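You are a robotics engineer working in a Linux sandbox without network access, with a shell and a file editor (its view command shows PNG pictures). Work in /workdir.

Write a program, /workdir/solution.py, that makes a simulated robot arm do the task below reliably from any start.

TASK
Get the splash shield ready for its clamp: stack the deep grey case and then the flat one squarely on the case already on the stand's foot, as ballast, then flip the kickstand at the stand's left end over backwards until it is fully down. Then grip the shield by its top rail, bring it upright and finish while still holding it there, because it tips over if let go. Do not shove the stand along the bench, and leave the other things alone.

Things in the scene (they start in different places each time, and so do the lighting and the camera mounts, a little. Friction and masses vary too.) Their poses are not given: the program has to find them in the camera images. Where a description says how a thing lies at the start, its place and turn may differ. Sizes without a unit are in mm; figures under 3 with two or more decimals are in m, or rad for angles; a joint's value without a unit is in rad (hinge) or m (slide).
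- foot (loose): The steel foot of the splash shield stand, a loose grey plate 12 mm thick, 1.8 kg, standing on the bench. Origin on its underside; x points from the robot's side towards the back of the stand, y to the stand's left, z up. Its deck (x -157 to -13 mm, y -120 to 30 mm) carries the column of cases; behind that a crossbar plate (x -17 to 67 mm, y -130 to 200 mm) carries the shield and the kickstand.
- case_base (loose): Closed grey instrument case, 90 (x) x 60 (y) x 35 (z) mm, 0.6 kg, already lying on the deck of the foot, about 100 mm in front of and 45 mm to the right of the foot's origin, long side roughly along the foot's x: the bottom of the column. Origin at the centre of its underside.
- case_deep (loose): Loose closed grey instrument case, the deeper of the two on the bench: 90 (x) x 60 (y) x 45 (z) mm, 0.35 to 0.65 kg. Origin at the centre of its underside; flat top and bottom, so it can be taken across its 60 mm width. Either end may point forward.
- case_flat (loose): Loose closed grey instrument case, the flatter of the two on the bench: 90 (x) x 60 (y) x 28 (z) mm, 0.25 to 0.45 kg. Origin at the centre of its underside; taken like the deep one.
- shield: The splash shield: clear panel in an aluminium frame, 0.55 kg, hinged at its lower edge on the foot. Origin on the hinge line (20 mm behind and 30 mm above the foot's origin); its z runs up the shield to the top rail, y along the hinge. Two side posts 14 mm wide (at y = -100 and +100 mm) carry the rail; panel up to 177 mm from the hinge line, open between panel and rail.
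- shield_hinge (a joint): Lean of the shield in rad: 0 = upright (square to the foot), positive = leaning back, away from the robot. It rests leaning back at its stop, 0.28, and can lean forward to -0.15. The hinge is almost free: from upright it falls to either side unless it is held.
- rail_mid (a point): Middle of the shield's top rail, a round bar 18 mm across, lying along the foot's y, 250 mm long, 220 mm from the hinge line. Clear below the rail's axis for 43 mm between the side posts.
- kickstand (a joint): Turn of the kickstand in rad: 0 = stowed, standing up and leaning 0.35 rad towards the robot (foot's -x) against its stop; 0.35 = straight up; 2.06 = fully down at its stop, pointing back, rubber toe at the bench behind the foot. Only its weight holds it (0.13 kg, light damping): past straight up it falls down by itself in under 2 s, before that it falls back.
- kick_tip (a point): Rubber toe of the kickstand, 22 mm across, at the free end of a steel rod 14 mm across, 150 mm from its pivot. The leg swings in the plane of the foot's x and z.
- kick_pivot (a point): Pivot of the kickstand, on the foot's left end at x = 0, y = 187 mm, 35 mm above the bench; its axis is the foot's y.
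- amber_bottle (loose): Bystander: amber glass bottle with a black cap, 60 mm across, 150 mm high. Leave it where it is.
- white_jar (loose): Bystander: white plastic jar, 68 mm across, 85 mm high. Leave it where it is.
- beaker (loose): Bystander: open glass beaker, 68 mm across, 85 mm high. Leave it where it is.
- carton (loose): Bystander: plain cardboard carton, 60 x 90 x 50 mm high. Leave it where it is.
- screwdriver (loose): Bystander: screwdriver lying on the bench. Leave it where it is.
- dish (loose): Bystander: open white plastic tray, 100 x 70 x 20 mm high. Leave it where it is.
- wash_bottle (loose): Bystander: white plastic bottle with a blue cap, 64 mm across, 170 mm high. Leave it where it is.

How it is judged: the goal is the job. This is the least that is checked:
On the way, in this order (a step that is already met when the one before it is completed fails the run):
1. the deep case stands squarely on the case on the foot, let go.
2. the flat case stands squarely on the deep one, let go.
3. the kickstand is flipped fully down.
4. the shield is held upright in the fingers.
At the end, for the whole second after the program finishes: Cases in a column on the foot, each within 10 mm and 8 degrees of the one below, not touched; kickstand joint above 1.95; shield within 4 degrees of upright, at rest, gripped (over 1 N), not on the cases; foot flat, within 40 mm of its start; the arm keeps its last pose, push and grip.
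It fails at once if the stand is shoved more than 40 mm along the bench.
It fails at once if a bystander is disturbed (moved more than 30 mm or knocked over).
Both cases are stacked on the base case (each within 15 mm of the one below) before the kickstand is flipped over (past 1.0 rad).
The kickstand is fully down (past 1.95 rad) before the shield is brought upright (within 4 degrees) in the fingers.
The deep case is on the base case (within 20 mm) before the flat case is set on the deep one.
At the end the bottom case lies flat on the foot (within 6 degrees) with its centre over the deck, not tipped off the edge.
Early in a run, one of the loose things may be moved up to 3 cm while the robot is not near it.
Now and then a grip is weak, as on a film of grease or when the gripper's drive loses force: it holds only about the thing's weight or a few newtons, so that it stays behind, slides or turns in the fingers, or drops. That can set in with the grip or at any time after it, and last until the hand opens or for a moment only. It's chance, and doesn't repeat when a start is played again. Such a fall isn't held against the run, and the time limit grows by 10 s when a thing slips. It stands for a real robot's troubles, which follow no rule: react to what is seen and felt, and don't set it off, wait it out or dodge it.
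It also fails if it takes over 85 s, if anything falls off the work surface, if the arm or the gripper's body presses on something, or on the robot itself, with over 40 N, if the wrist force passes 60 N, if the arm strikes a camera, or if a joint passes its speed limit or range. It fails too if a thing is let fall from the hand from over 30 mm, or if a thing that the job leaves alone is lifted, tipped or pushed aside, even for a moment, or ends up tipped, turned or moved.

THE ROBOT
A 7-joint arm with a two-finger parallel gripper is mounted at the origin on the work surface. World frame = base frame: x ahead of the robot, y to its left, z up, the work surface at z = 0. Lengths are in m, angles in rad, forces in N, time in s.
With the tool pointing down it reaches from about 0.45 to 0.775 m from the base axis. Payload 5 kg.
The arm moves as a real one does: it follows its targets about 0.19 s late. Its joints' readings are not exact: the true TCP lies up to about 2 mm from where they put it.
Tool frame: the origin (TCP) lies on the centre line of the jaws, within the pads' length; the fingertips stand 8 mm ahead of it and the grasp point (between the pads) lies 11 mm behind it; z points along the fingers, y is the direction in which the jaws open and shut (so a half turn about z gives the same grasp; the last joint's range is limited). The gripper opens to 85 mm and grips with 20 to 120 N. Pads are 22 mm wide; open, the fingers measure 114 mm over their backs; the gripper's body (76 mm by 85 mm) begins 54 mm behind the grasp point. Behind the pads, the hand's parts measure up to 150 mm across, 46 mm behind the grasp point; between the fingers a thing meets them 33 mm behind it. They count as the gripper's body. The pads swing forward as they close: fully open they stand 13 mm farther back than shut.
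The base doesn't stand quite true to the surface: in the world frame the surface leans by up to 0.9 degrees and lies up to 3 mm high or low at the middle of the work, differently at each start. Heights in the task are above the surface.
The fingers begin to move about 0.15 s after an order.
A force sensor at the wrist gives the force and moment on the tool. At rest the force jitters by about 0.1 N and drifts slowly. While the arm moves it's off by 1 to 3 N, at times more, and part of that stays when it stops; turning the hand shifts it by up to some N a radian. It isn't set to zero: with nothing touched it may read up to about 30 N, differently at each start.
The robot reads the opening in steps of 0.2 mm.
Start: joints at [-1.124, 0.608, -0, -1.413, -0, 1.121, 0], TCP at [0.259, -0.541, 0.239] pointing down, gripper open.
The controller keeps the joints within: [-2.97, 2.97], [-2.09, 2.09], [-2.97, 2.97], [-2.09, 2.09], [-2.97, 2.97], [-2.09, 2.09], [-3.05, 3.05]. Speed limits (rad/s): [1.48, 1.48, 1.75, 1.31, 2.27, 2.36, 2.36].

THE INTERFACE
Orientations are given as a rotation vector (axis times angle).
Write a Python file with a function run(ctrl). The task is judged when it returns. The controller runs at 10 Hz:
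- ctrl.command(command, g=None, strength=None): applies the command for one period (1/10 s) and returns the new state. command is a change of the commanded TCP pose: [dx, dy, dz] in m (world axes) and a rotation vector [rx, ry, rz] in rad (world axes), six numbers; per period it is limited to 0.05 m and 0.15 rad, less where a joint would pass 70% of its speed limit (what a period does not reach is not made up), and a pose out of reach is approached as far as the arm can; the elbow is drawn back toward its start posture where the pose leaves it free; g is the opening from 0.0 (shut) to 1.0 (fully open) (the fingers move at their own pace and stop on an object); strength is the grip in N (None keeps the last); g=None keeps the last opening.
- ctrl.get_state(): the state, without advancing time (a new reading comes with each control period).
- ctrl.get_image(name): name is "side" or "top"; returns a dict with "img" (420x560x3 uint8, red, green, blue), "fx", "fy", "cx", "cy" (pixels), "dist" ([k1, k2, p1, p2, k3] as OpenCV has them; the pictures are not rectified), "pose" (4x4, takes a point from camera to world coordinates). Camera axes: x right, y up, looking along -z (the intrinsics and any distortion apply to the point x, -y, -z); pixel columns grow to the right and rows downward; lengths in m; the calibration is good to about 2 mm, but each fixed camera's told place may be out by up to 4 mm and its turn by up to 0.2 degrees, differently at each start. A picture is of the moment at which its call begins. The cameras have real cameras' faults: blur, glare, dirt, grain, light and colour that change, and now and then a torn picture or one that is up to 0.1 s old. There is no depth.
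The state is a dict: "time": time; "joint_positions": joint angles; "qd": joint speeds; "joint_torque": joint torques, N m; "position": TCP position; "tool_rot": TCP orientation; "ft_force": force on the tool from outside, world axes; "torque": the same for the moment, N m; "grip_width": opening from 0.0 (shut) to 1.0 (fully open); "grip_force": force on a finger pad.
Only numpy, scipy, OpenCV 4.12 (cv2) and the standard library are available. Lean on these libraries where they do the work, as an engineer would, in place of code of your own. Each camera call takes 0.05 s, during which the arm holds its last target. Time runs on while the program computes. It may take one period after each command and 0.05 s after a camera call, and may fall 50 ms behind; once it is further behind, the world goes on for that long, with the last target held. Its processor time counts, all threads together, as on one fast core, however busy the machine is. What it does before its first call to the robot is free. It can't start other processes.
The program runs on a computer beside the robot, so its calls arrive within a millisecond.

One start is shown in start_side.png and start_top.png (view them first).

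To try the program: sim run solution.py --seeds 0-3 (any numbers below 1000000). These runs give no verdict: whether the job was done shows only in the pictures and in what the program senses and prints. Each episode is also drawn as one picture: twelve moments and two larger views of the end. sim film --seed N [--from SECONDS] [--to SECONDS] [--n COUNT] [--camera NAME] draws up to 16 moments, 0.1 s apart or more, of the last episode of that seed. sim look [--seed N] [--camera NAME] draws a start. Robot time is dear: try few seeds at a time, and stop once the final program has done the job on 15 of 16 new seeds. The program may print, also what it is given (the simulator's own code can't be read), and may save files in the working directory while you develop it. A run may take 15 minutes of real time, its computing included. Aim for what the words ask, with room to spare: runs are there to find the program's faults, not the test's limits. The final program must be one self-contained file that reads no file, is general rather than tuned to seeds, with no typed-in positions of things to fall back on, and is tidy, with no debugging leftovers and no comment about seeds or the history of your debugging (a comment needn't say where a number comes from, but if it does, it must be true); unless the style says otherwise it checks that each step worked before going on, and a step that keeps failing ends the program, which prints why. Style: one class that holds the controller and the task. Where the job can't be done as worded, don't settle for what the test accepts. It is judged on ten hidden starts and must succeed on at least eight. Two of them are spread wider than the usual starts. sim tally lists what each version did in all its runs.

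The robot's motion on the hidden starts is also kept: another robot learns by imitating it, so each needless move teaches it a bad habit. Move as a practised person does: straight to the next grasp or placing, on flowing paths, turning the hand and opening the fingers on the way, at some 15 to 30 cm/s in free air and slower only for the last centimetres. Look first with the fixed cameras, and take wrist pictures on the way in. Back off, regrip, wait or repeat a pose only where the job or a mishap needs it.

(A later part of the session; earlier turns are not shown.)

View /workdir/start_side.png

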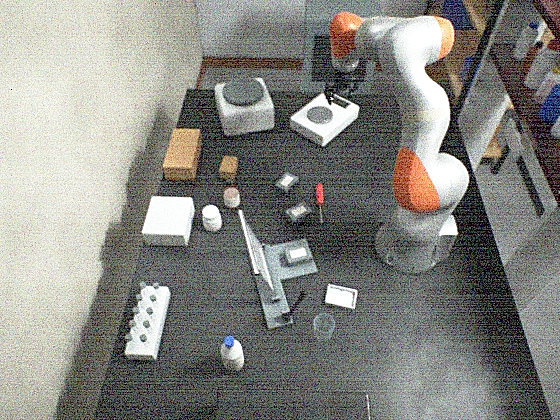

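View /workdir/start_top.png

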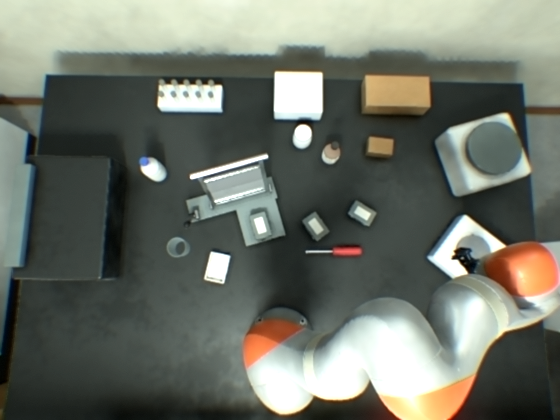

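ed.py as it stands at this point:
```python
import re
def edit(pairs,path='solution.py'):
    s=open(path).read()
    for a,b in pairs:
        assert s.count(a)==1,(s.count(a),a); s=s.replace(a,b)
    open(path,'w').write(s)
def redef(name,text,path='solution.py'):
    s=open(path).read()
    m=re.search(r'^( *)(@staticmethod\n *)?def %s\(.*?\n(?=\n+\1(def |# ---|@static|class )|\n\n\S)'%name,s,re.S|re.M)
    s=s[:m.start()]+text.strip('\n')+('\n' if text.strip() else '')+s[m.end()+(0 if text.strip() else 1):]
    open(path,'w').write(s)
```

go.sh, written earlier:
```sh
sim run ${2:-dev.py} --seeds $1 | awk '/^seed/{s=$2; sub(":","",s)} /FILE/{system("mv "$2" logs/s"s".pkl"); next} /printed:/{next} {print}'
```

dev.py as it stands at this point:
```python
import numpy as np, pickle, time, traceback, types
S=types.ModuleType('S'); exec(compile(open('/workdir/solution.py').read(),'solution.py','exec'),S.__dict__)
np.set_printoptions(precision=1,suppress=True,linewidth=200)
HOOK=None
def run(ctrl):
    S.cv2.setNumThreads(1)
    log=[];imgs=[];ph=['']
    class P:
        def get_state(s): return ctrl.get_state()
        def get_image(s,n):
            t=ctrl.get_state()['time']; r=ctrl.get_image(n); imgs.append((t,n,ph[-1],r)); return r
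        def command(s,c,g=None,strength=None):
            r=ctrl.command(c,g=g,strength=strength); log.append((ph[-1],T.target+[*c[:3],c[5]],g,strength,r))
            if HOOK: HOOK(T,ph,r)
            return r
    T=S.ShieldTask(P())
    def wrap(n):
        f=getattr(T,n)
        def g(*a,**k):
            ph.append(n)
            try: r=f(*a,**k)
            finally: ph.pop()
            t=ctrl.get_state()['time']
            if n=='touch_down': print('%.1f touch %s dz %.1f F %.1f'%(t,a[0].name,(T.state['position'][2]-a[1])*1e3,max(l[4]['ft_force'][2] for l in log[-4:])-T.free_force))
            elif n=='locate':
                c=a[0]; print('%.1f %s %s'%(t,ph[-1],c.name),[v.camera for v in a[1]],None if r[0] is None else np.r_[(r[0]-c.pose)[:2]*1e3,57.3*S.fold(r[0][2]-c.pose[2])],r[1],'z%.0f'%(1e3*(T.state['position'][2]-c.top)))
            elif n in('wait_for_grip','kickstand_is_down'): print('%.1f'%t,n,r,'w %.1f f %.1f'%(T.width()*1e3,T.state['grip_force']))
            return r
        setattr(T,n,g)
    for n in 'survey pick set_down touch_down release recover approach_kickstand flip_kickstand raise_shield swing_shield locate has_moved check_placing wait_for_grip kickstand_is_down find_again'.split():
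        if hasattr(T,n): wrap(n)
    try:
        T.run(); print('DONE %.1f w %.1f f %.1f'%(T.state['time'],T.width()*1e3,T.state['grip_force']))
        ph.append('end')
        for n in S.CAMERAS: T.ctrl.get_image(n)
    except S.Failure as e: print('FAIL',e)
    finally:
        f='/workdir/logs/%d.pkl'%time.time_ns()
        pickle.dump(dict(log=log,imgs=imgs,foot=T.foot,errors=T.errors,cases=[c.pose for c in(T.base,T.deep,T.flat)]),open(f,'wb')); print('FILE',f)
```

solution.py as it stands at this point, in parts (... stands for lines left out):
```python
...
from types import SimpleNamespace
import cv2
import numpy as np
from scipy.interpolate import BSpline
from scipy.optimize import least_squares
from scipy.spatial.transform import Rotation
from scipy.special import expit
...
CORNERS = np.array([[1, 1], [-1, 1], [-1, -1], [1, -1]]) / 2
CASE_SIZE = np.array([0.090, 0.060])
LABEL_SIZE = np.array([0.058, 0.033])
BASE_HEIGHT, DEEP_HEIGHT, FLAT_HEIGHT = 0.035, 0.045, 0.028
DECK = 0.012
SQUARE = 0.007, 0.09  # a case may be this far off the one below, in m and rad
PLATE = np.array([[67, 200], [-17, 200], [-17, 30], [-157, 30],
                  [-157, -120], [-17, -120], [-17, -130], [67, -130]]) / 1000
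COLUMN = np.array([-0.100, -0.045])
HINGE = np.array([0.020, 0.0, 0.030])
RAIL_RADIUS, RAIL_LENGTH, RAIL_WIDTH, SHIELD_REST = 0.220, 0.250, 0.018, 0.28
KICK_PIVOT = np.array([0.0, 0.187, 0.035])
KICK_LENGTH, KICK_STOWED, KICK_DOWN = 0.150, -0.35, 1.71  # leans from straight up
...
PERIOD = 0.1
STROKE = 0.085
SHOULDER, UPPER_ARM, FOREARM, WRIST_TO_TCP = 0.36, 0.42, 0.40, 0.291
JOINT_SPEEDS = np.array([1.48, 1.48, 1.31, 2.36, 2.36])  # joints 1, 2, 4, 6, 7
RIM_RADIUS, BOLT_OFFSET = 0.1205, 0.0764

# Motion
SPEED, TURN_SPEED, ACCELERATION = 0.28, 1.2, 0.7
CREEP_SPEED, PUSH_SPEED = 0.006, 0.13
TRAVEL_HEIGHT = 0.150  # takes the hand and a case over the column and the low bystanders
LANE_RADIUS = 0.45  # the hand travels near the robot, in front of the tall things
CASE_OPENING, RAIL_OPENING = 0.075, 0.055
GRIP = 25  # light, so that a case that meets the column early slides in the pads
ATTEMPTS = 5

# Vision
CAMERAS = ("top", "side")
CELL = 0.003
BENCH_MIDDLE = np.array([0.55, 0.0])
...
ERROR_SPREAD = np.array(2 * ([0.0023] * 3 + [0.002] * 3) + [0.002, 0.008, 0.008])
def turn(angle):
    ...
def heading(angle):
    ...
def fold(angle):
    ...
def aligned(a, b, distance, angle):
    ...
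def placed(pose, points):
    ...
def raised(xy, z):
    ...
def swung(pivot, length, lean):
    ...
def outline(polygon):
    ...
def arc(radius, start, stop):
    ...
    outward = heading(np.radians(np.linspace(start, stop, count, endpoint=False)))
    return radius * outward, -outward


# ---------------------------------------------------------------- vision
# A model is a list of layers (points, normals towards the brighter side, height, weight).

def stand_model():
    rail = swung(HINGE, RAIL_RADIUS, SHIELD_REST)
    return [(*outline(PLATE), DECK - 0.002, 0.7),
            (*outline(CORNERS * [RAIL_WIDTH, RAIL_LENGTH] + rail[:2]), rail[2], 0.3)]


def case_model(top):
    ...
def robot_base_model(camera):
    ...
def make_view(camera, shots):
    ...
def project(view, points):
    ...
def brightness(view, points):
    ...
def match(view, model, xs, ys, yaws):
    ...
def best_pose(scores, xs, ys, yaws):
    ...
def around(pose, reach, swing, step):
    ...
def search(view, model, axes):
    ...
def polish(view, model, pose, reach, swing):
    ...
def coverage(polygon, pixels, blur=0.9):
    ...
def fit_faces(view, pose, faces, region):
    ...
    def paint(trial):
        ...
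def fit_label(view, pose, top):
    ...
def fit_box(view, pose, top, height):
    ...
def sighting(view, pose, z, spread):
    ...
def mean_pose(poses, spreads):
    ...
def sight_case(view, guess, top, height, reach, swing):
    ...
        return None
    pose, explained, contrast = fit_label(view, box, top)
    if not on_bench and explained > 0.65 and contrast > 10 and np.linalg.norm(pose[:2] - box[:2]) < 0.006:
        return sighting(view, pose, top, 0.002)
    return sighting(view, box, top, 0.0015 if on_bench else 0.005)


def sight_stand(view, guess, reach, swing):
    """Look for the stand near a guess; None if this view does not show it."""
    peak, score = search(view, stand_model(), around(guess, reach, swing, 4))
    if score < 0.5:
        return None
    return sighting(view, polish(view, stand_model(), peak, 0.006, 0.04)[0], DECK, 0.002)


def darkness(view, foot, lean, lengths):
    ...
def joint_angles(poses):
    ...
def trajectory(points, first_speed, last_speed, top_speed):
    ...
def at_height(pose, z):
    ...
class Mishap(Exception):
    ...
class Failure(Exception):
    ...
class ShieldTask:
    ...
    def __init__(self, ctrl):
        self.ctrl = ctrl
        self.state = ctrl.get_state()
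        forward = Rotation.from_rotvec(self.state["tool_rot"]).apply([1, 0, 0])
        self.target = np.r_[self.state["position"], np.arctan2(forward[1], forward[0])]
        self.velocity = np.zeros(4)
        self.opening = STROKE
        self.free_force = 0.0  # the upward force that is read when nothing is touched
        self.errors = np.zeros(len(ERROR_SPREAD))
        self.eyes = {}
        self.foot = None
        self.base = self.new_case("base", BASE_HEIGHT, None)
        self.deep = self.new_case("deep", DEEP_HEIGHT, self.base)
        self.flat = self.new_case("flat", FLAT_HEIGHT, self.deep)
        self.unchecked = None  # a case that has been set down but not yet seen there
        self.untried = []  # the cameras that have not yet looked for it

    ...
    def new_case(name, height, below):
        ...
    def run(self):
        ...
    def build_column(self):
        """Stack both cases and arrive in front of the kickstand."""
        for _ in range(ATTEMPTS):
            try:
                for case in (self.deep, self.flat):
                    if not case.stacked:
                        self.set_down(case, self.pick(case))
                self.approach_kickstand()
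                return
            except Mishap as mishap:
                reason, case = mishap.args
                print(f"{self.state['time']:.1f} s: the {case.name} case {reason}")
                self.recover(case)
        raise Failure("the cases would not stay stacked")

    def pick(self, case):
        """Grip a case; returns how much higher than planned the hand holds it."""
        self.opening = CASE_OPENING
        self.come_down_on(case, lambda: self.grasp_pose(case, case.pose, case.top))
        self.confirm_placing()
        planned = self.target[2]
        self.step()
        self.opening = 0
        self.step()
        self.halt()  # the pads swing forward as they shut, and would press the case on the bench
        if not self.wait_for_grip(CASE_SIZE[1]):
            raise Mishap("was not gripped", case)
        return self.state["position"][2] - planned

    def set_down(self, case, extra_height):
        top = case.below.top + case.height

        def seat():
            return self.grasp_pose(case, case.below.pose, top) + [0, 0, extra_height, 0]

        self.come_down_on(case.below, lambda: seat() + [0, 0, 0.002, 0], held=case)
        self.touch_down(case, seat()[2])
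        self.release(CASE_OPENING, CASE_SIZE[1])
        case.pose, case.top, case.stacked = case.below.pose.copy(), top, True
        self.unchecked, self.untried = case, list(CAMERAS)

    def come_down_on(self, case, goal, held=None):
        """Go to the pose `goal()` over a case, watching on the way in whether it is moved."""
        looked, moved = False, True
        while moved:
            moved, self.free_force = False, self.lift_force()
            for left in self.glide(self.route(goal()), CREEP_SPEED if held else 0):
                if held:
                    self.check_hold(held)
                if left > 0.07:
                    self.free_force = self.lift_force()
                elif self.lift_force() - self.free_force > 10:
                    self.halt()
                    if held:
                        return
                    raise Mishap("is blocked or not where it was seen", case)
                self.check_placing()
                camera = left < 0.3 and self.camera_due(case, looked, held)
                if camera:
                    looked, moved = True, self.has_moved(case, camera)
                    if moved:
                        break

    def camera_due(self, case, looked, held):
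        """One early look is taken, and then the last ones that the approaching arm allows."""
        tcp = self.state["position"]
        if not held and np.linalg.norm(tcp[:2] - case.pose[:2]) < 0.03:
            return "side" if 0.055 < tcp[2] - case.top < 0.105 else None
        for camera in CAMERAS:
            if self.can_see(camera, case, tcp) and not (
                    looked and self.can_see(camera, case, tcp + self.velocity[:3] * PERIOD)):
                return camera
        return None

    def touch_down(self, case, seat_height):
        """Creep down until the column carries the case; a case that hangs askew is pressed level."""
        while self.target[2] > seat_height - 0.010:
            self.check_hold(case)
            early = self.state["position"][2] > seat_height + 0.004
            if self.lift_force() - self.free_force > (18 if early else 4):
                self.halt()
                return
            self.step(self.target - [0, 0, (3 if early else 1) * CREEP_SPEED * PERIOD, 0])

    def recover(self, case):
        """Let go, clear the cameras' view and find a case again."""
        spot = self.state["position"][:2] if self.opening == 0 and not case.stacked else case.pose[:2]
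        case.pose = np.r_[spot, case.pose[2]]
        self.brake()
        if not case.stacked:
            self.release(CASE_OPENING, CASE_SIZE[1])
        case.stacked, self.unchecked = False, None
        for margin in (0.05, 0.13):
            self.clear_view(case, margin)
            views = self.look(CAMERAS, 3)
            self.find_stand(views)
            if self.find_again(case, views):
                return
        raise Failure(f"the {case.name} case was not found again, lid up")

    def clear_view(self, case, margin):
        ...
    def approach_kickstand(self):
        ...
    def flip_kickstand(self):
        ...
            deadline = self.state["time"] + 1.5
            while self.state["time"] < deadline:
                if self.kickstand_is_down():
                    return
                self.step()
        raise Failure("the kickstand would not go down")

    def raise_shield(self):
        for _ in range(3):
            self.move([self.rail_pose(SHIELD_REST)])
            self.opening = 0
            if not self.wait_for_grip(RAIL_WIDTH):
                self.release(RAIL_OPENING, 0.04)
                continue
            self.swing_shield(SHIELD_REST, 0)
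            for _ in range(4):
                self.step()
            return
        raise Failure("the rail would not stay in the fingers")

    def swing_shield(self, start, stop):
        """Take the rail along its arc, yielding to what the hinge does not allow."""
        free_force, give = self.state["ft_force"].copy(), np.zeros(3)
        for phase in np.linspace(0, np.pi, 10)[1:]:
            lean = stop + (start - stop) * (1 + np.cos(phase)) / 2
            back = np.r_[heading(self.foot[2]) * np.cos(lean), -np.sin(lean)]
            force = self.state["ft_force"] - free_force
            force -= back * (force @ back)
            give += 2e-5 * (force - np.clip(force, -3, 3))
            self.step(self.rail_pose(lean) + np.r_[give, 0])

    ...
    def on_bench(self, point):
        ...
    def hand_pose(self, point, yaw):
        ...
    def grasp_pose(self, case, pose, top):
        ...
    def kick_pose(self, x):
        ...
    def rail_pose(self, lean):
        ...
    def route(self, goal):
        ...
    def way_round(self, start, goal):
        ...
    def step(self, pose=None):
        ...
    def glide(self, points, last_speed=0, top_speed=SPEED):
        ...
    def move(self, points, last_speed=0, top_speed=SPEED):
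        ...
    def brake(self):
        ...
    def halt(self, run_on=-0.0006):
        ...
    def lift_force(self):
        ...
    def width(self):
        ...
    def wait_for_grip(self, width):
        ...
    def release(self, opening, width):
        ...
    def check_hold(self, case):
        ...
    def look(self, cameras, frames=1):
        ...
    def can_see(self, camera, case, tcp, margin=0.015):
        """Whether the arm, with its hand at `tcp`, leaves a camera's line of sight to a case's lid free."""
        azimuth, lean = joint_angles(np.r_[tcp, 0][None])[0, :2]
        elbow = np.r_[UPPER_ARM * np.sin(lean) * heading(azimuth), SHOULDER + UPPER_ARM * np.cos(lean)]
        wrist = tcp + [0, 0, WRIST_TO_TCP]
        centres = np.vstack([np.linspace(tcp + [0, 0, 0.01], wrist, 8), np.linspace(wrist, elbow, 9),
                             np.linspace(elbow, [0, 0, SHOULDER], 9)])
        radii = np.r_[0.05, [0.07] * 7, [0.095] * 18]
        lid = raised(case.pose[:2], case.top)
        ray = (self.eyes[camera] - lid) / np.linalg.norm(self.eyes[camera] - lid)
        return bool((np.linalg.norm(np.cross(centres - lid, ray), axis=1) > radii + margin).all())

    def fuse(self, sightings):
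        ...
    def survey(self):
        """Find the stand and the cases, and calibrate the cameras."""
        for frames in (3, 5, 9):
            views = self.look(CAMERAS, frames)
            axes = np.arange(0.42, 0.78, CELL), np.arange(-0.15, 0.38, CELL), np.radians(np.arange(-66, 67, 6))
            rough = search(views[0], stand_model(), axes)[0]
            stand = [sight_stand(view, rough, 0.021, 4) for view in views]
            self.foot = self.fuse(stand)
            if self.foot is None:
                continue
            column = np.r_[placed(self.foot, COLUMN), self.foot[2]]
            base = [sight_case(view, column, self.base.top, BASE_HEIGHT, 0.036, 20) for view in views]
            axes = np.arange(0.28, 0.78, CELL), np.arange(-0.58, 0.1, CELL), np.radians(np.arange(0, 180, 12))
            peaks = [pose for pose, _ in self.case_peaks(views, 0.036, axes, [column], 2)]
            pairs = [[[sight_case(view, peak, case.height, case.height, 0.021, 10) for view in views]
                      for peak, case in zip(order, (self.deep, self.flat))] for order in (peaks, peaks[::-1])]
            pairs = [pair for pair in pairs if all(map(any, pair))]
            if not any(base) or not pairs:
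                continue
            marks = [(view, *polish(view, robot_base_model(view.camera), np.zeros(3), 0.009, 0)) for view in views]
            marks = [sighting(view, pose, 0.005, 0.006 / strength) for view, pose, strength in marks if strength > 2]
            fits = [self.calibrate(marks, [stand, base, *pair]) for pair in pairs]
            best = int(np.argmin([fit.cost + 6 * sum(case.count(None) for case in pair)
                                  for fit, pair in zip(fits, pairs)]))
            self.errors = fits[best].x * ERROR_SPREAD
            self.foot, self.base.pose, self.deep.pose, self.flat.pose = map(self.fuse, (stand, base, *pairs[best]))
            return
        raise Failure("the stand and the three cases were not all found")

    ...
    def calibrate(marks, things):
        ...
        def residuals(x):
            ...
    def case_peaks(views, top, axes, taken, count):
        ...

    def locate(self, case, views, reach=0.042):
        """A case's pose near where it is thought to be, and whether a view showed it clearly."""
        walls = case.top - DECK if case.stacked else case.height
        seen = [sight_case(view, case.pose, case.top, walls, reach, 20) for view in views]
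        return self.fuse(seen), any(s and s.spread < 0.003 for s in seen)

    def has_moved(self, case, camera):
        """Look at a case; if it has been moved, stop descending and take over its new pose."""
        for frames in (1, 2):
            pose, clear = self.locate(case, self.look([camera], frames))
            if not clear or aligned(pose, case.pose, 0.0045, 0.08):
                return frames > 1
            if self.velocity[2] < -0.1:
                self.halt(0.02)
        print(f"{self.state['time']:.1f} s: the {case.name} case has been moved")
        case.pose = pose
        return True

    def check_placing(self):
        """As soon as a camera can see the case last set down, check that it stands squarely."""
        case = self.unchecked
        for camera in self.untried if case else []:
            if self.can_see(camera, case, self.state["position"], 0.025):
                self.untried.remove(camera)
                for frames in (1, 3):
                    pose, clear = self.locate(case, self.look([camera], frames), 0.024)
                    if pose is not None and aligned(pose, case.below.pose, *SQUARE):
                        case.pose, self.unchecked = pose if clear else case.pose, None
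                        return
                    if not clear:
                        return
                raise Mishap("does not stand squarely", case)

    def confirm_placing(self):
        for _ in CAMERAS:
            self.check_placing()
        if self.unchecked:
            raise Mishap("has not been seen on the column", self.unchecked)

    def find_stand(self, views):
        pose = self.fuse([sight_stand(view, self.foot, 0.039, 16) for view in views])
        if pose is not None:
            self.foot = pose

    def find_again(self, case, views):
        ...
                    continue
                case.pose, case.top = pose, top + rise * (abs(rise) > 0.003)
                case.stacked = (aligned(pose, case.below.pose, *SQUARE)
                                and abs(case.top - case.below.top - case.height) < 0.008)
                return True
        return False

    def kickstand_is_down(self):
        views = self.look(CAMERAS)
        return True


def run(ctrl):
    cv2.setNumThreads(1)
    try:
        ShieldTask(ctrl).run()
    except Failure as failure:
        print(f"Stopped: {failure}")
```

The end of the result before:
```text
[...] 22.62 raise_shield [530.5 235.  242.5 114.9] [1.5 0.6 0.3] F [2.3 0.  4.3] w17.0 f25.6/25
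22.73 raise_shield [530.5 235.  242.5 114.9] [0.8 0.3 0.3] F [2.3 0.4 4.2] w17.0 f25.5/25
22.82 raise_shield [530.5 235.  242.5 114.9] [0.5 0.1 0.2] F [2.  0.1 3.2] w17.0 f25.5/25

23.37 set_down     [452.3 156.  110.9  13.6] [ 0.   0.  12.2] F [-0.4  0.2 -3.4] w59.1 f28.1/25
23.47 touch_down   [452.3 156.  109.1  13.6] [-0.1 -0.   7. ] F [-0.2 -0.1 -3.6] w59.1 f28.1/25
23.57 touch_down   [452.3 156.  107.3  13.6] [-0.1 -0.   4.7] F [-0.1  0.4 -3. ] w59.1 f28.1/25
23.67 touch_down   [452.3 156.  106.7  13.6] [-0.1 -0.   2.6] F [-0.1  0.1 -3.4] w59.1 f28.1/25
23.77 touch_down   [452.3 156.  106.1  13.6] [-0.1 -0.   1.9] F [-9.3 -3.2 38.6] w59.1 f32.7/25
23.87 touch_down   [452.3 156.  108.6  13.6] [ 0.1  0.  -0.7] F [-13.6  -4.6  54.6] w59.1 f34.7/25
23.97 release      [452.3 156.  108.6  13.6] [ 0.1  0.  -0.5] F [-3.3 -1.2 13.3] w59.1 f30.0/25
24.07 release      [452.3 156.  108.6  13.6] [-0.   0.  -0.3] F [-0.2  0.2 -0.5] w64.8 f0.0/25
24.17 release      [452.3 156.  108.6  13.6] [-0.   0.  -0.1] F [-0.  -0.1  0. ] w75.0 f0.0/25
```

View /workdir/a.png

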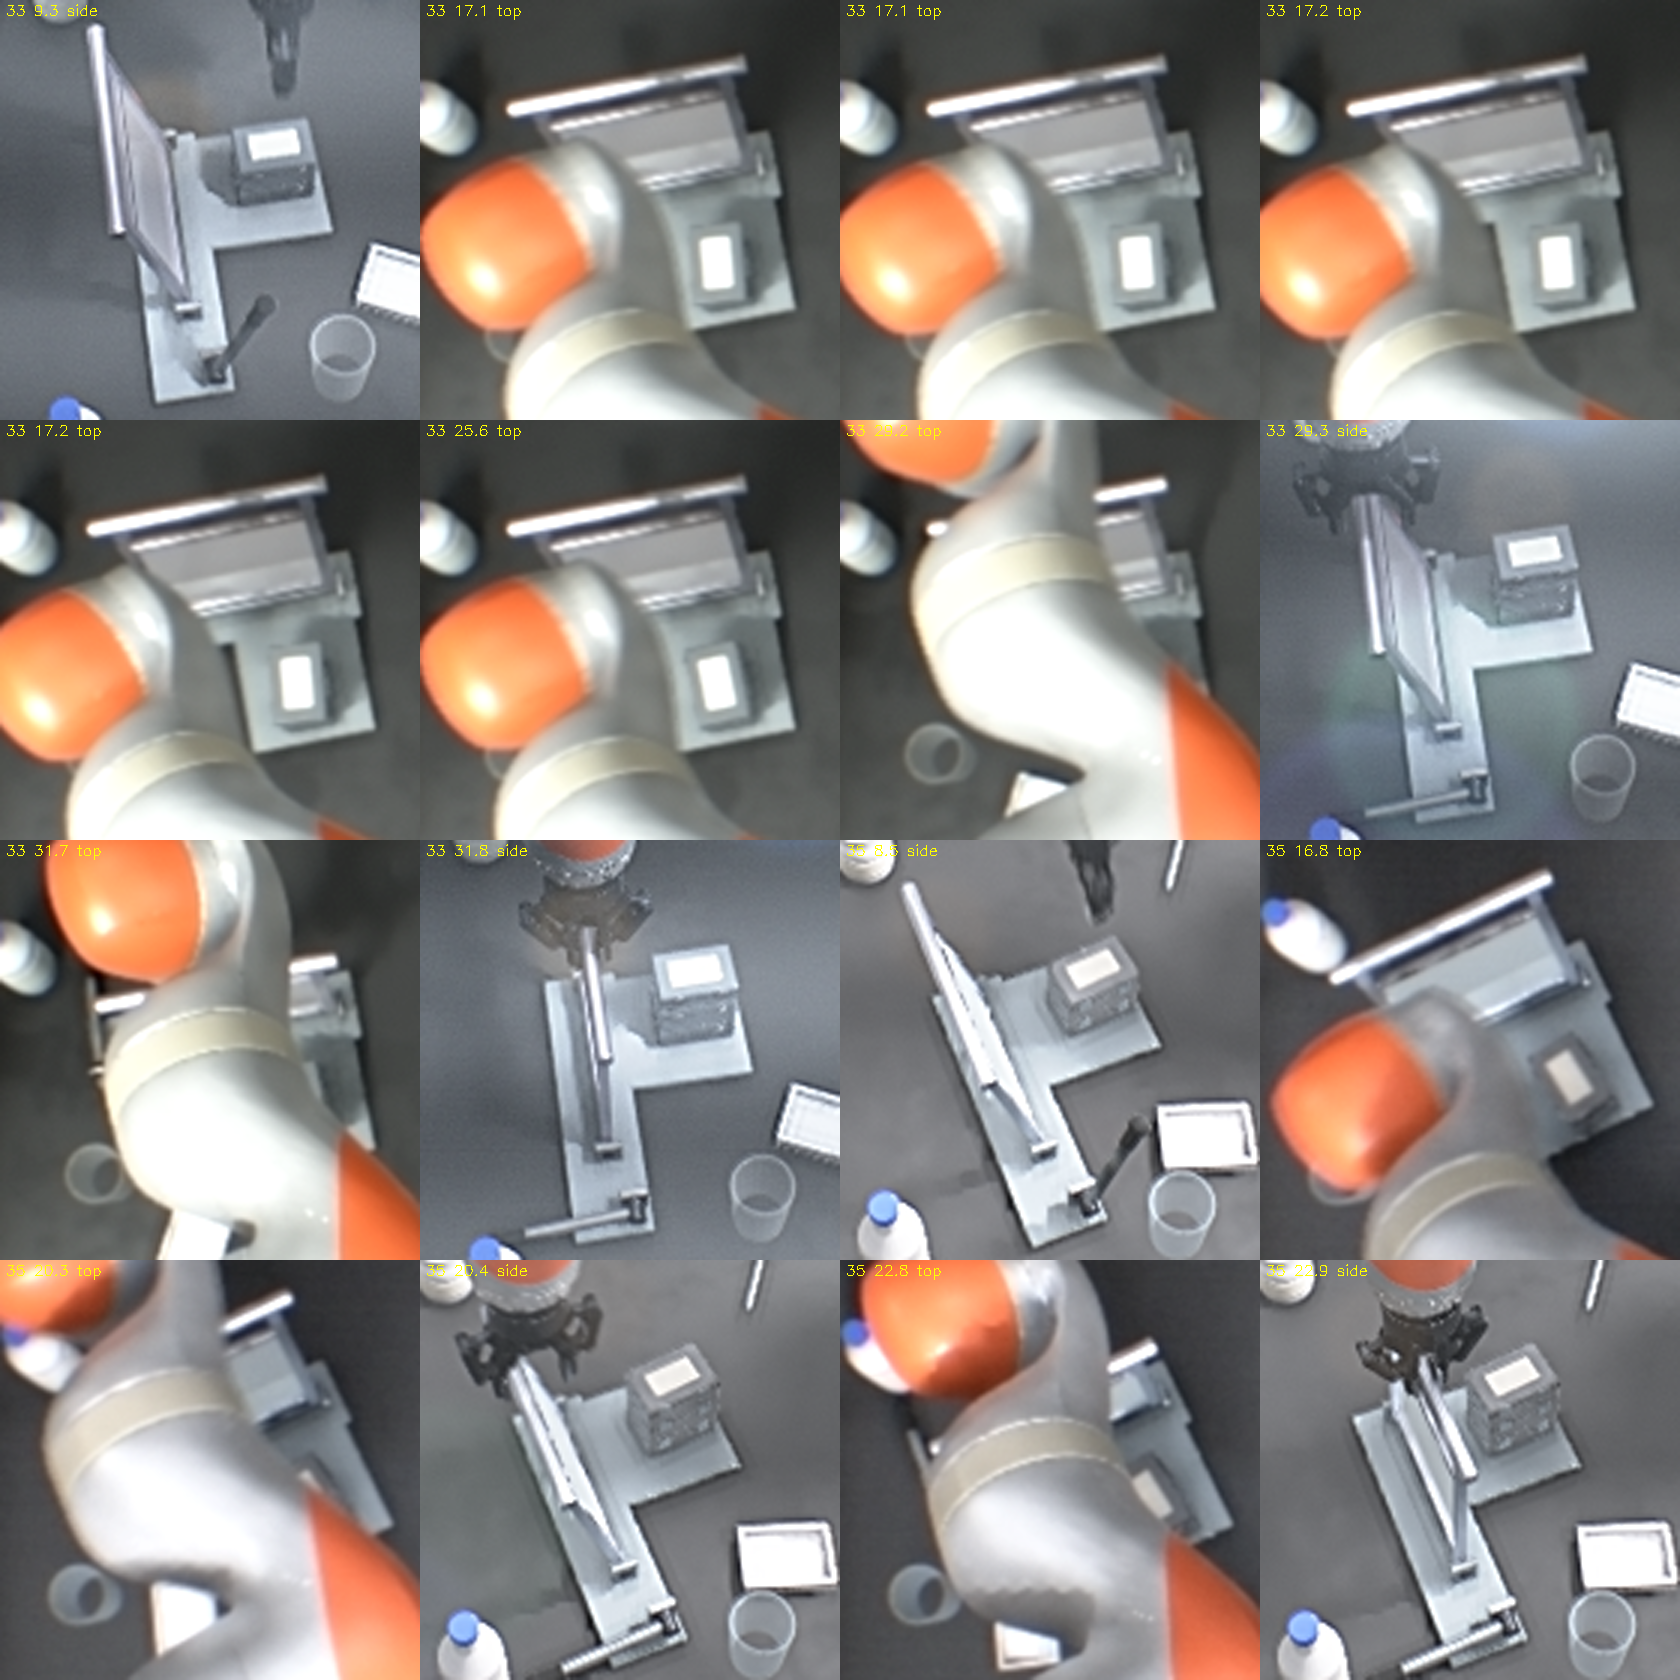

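```bash
cd /workdir; python3 - <<'E'
from ed import *
redef('stand_model','''
def stand_model(lean=SHIELD_REST):
    rail = swung(HINGE, RAIL_RADIUS, lean)
    return [(*outline(PLATE), DECK - 0.002, 0.7),
            (*outline(CORNERS * [RAIL_WIDTH, RAIL_LENGTH] + rail[:2]), rail[2], 0.3)]
''')
redef('sight_stand','''
def sight_stand(view, guess, reach, swing, lean=SHIELD_REST):
    """Look for the stand near a guess; None if this view does not show it."""
    model = stand_model(lean)
    peak, score = search(view, model, around(guess, reach, swing, 4))
    if score < 0.5:
        return None
    return sighting(view, polish(view, model, peak, 0.006, 0.04)[0], DECK, 0.002)
''')
redef('darkness','''
def leg_profiles(view, foot):
    """The brightness across stretches of the kickstand's leg, where it lies when down and when stowed."""
    profiles = []
    for lean in (KICK_DOWN, KICK_STOWED):
        leg = placed(foot, swung(KICK_PIVOT, np.linspace(0.03, KICK_LENGTH, 40), lean))
        across = np.cross(leg[-1] - leg[0], leg[0] - view.eye)
        offsets = np.outer(np.linspace(-0.018, 0.018, 19), across / np.linalg.norm(across))
        profiles.append(brightness(view, offsets[:, None] + leg).reshape(19, 4, -1).mean(2))
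    return np.array(profiles)


def ridges(profiles):
    """How far each of the leg's two places stands out from both its sides, lighter or darker."""
    left, right = (profiles[:, 6:13] - side for side in (profiles[:, :7], profiles[:, 12:]))
    height = np.where(left * right > 0, np.minimum(np.abs(left), np.abs(right)), 0).max(1)
    return np.median(height / (profiles.mean(1) + 20), 1)
''')
redef('pick','''
    def pick(self, case):
        """Grip a case; returns how much higher than planned the hand holds it."""
        self.opening = CASE_OPENING
        self.come_down_on(case, lambda: self.grasp_pose(case, case.pose, case.top))
        planned = self.target[2]
        self.follow_stand()
        self.confirm_placing()
        self.opening = 0
        self.step()
        self.halt()  # the pads swing forward as they shut, and would press the case on the bench
        self.step()
        extra_height = self.state["position"][2] - planned
        if not self.grip(CASE_SIZE[1]):
            raise Mishap("was not gripped", case)
        return extra_height
''')
redef('set_down','''
    def set_down(self, case, extra_height):
        top = case.below.top + case.height

        def seat():
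            return self.grasp_pose(case, case.below.pose, top) + [0, 0, extra_height, 0]

        self.come_down_on(case.below, lambda: seat() + [0, 0, self.hover, 0], held=case)
        self.touch_down(case, seat()[2])
        self.release(CASE_OPENING, CASE_SIZE[1])
        case.pose, case.top, case.stacked = case.below.pose.copy(), top, True
        self.unchecked, self.untried = case, list(CAMERAS)
''')
redef('come_down_on','''
    def come_down_on(self, case, goal, held=None):
        """Go to the pose `goal()` over a case, watching on the way in whether it is moved."""
        looked = False
        self.hover = HOVER
        for _ in range(8):
            self.free_force = self.lift_force()
            for left in self.glide(self.route(goal())):
                if held and self.grip_gave_way(held):
                    break
                if left > 0.02:
                    self.free_force = self.lift_force() if left > 0.06 else self.free_force
                if self.lift_force() - self.free_force > 10:
                    self.halt(0.002)
                    if held:
                        return
                    raise Mishap("is blocked or not where it was seen", case)
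                self.check_placing()
                camera = left < 0.3 and self.camera_due(case, looked, held)
                looked = looked or bool(camera)
                if camera and self.has_moved(case, camera):
                    break
            else:
                return
            if self.velocity[2] < -0.1:
                self.halt()
        raise Failure(f"the {case.name} case does not keep still")
'''.replace('''                if left > 0.02:
                    self.free_force = self.lift_force() if left > 0.06 else self.free_force
                if self.lift''','''                if left > 0.07:
                    self.free_force = self.lift_force()
                elif self.lift'''))
redef('touch_down','''
    def touch_down(self, case, seat_height):
        """Let the arm settle, then creep down until the column takes the case's weight."""
        while self.target[2] > seat_height - 0.007:
            self.grip_gave_way(case)
            if self.lift_force() - self.free_force > 3.5:
                self.halt(0.0015)
                return
            settled = self.state["position"][2] - self.target[2] < 0.001
            self.step(self.target - [0, 0, CREEP_SPEED * PERIOD * settled, 0])
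''')
redef('halt','''
    def halt(self, back_off=0.0006):
        """Stop a descent by drawing the target back to just above where the hand is."""
        self.step(at_height(self.target, self.state["position"][2] + back_off))
        self.velocity = np.zeros(4)
''')
redef('wait_for_grip','''
    def grip(self, width):
        """Whether the fingers shut firmly on something of this width; a weak grip is taken anew."""
        for _ in range(3):
            self.opening = 0
            for _ in range(8):
                before = self.width()
                self.step()
                if self.is_firm() and abs(self.width() - before) < 0.0007:
                    break
            if abs(self.width() - width) > 0.005:
                return False
            if self.is_firm():
                return True
            self.report("the grip is weak")
            self.release(width + 0.008, width)
        return False

    def is_firm(self):
        return self.state["grip_force"] > 0.6 * GRIP
''')
redef('check_hold','''
    def grip_gave_way(self, case):
        """Whether the grip has just weakened, so that the case may now hang lower in the pads."""
        if self.width() < CASE_SIZE[1] - 0.006:
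            raise Mishap("slipped from the fingers", case)
        if self.is_firm() or self.hover > HOVER:
            return False
        self.report("the grip has weakened")
        self.hover = SLIPPED_HOVER
        return True

    def report(self, event):
        print(f"{self.state['time']:.1f} s: {event}")
''')
redef('has_moved','''
    def has_moved(self, case, camera):
        """Look at a case, and take over its new pose if it has been moved."""
        views = self.look([camera])
        pose, clear = self.locate(case, views)
        if not clear or aligned(pose, case.pose, 0.0045, 0.2):
            return False
        self.report(f"the {case.name} case has been moved")
        case.pose = np.r_[pose[:2], case.pose[2]] if aligned(pose, case.pose, 1, 0.1) else pose
        if case is self.base:
            self.find_stand(views)
        return True

    def follow_stand(self):
        """If the stand has been moved, move the column with it and check its top case again."""
        before = self.foot
        self.find_stand(self.look(["side"]))
        if self.foot is before:
            return
        self.report("the stand has been moved")
        for case in (self.base, self.deep):
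            if case.stacked:
                on_foot = turn(-before[2]) @ (case.pose[:2] - before[:2])
                case.pose = np.r_[placed(self.foot, on_foot), case.pose[2] + self.foot[2] - before[2]]
        if self.deep.stacked:
            self.unchecked, self.untried = self.deep, list(CAMERAS)
''')
redef('find_stand','''
    def find_stand(self, views, lean=SHIELD_REST):
        pose = self.fuse([sight_stand(view, self.foot, 0.036, 8, lean) for view in views])
        if pose is not None and not aligned(pose, self.foot, 0.006, 0.05):
            self.foot = pose
''')
redef('raise_shield','''
    def raise_shield(self):
        self.move([self.rail_pose(SHIELD_REST)])
        if not self.grip(RAIL_WIDTH):
            raise Failure("the rail could not be gripped")
        lean = SHIELD_REST
        for _ in range(3):
            if abs(lean) > 0.035:
                self.swing_shield(lean)
            self.find_stand(self.look(["side"], 2), lean=0)
            if not self.grip(RAIL_WIDTH):
                raise Failure("the rail would not stay in the fingers")
            behind = (self.state["position"] - self.rail_pose(0)[:3])[:2] @ heading(self.foot[2])
            lean = np.arcsin(behind / RAIL_RADIUS)
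            if abs(lean) < 0.035:
                return
        raise Failure("the shield would not come upright")
''')
redef('kickstand_is_down','''
    def kickstand_is_down(self):
        """Whether the leg shows at its stop behind the foot, rather than standing up."""
        view = self.look(["side"], 2)[0]
        down, stowed = ridges(leg_profiles(view, self.as_seen(view)))
        self.dbg = down, stowed
        return True

    def as_seen(self, view):
        return self.foot + np.r_[sighting(view, self.foot, DECK, 0).shift @ self.errors, 0]
''')
edit([('''        azimuth, lean = joint_angles(np.r_[tcp, 0][None])[0, :2]
''','''        now, then = joint_angles(raised([self.state["position"], tcp], 0))[:, :2]
        azimuth, lean = self.state["joint_positions"][:2] + then - now
'''),
("if 0.055 < tcp[2] - case.top < 0.105","if 0.065 < tcp[2] - case.top < 0.105"),
("CREEP_SPEED, PUSH_SPEED = 0.006, 0.13","CREEP_SPEED, PUSH_SPEED = 0.0035, 0.13  # the arm is stiff: a touch has to be made at a creep\nHOVER, SLIPPED_HOVER = 0.003, 0.016  # the creep starts this far above the expected touch"),
("GRIP = 25  # light, so that a case that meets the column early slides in the pads","GRIP = 25"),
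("def swing_shield(self, start, stop):","def swing_shield(self, start):"),
("lean = stop + (start - stop) * (1 + np.cos(phase)) / 2","lean = start * (1 + np.cos(phase)) / 2"),
('''print(f"{self.state['time']:.1f} s: the {case.name} case {reason}")''','''self.report(f"the {case.name} case {reason}")'''),
("        self.errors = np.zeros","        self.hover = HOVER\n        self.errors = np.zeros"),
])
edit([("'wait_for_grip','kick","'grip','kick"),(" wait_for_grip "," grip follow_stand "),("T.state['grip_force']))\n            return r","T.state['grip_force']),np.array(getattr(T,'dbg',0))*100)\n            return r"),
("print('%.1f %s %s'%(t,ph[-1],c.name)","(ph[-1]!='has_moved' or not r[1] or not S.aligned(r[0],c.pose,.002,.05)) and print('%.1f %s %s'%(t,ph[-1],c.name)")],'dev.py')
E
sh go.sh 34,36-40 ; sh go.sh 34 | head -1
```

```text
seed 34: stopped at 15.24 s: the force at the wrist passed 60 N (15.24 s, 0.5 s of it while the program computed)
  peaks (forces smoothed over 0.04 s; joint_speed as a share of its limit): {'wrist_N': 61.78, 'joint_speed': 0.58}
    2.8 has_moved deep ['top'] [-12.3  13.3  -0.1] True z123
    2.8 s: the deep case has been moved
    4.5 grip True w 59.1 f 29.6 0
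    7.8 touch deep dz 0.7 F 8.5
    9.1 check_placing deep ['side'] [ 0.3 -0.6 -0.7] True z52
    11.9 grip True w 58.9 f 29.4 0
seed 36: ran (26.42 s, 0.52 s of it while the program computed)
  peaks (forces smoothed over 0.04 s; joint_speed as a share of its limit): {'wrist_N': 12.14, 'joint_speed': 0.6}
    3.5 grip True w 59.2 f 29.6 0
    8.5 touch deep dz -1.8 F 6.9
    9.7 check_placing deep ['side'] [-0.8 -0.7 -0.8] True z52
    10.9 has_moved flat ['side'] [-16.   19.5   0.2] True z99
    10.9 s: the flat case has been moved
    12.6 grip True w 59.1 f 29.8 0
    14.9 has_moved deep ['side'] [ 0.3  1.3 -4.4] True z55
    17.5 touch flat dz -2.8 F 8.6
    19.7 check_placing flat ['top'] [ 2.2 -1.  -0.6] True z66
    22.8 kickstand_is_down True w 55.0 f 0.0 [65.8 12.2]
    23.9 grip True w 17.0 f 25.7 [65.8 12.2]
    25.0 grip True w 17.0 f 25.9 [65.8 12.2]
    DONE 25.0 w 17.0 f 25.9
seed 37: ran (28.27 s, 0.62 s of it while the program computed)
  peaks (forces smoothed over 0.04 s; joint_speed as a share of its limit): {'wrist_N': 9.47, 'joint_speed': 0.59}
    3.8 grip True w 59.2 f 30.4 0
    5.4 has_moved base ['top'] [-9.4 -7.5  3.4] True z103
    5.3 s: the base case has been moved
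    6.5 has_moved base ['side'] [ 9.2  7.4 -0.1] True z96
    6.5 s: the base case has been moved
    7.7 touch deep dz 3.2 F 3.7
    9.0 check_placing deep ['side'] [ 0.3  0.9 -0.1] True z51
    11.1 has_moved flat ['side'] [-13.3  -9.7  -0.3] True z90
    11.1 s: the flat case has been moved
    12.7 grip True w 59.1 f 30.4 0
    14.7 has_moved deep ['top'] [ 4.3 -9.7 -1. ] True z58
    14.7 s: the deep case has been moved
    15.8 has_moved deep ['side'] [-4.3  9.4 -0.8] True z56
    15.8 s: the deep case has been moved
    19.1 touch flat dz -2.8 F 7.5
    21.1 check_placing flat ['top'] [ 0.  -0.1  1. ] True z91
    24.7 kickstand_is_down True w 55.0 f 0.0 [67.1  0.8]
    25.8 grip True w 16.8 f 25.8 [67.1  0.8]
    26.9 grip True w 16.8 f 25.9 [67.1  0.8]
    DONE 26.9 w 16.8 f 25.9
seed 38: ran (26.04 s, 0.59 s of it while the program computed)
  peaks (forces smoothed over 0.04 s; joint_speed as a share of its limit): {'wrist_N': 14.2, 'joint_speed': 0.58}
    2.9 has_moved deep ['side'] [2.5 1.  0.7] True z68
    3.7 grip True w 59.2 f 29.8 0
    6.9 has_moved base ['side'] [-0.2 -0.2  6.5] True z84
    9.5 touch deep dz -3.2 F 9.7
    10.6 check_placing deep ['side'] [-3.2 -2.6 -0.9] True z55
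    12.4 grip True w 59.1 f 29.0 0
    16.9 touch flat dz -3.0 F 14.3
    19.0 check_placing flat ['top'] [ 1.  -1.   0.2] True z83
    22.4 kickstand_is_down True w 55.0 f 0.0 [32.7  0.7]
    23.5 grip True w 17.0 f 25.7 [32.7  0.7]
    24.6 grip True w 17.0 f 25.6 [32.7  0.7]
    DONE 24.6 w 17.0 f 25.6
seed 39: ran (23.97 s, 0.53 s of it while the program computed)
  peaks (forces smoothed over 0.04 s; joint_speed as a share of its limit): {'wrist_N': 21.76, 'joint_speed': 0.58}
    3.7 grip True w 59.2 f 28.3 0
    7.4 touch deep dz 2.7 F 6.2
    8.6 check_placing deep ['side'] [-1.2 -2.6 -0.9] True z54
    11.1 grip True w 59.1 f 28.6 0
    13.5 has_moved deep ['side'] None False z55
    14.9 touch flat dz 1.4 F 9.3
    16.9 check_placing flat ['top'] [ 1.7 -0.9  0.7] True z90
    20.4 kickstand_is_down True w 55.0 f 0.0 [24.   5.5]
    21.5 grip True w 17.0 f 25.4 [24.   5.5]
    22.6 grip True w 17.0 f 25.7 [24.   5.5]
    DONE 22.6 w 17.0 f 25.7
seed 40: ran (27.22 s, 0.53 s of it while the program computed)
  peaks (forces smoothed over 0.04 s; joint_speed as a share of its limit): {'wrist_N': 11.95, 'joint_speed': 0.55}
    4.1 grip True w 59.2 f 31.0 0
    8.4 touch deep dz 2.0 F 6.2
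    9.6 check_placing deep ['side'] [-0.9 -2.1  0.3] True z50
    11.8 has_moved flat ['side'] [-21.9   9.4  -0.8] True z92
    11.7 s: the flat case has been moved
    13.5 grip True w 59.1 f 29.9 0
    18.2 touch flat dz 0.9 F 12.6
    19.9 check_placing flat ['top'] [ 2.3 -2.1 -2.1] True z96
    23.6 kickstand_is_down True w 55.0 f 0.0 [44.1  8.5]
    24.7 grip True w 17.0 f 25.7 [44.1  8.5]
    25.8 grip True w 17.0 f 25.8 [44.1  8.5]
    DONE 25.8 w 17.0 f 25.8
seed 34 drawn, picture: /workdir/pics/film_59_34.png
seed 36 drawn, picture: /workdir/pics/film_59_36.png
seed 37 drawn, picture: /workdir/pics/film_59_37.png
seed 38 drawn, picture: /workdir/pics/film_59_38.png
seed 39 drawn, picture: /workdir/pics/film_59_39.png
seed 40 drawn, picture: /workdir/pics/film_59_40.png
6 run
seed 34: ran (25.04 s, 0.64 s of it while the program computed)
```

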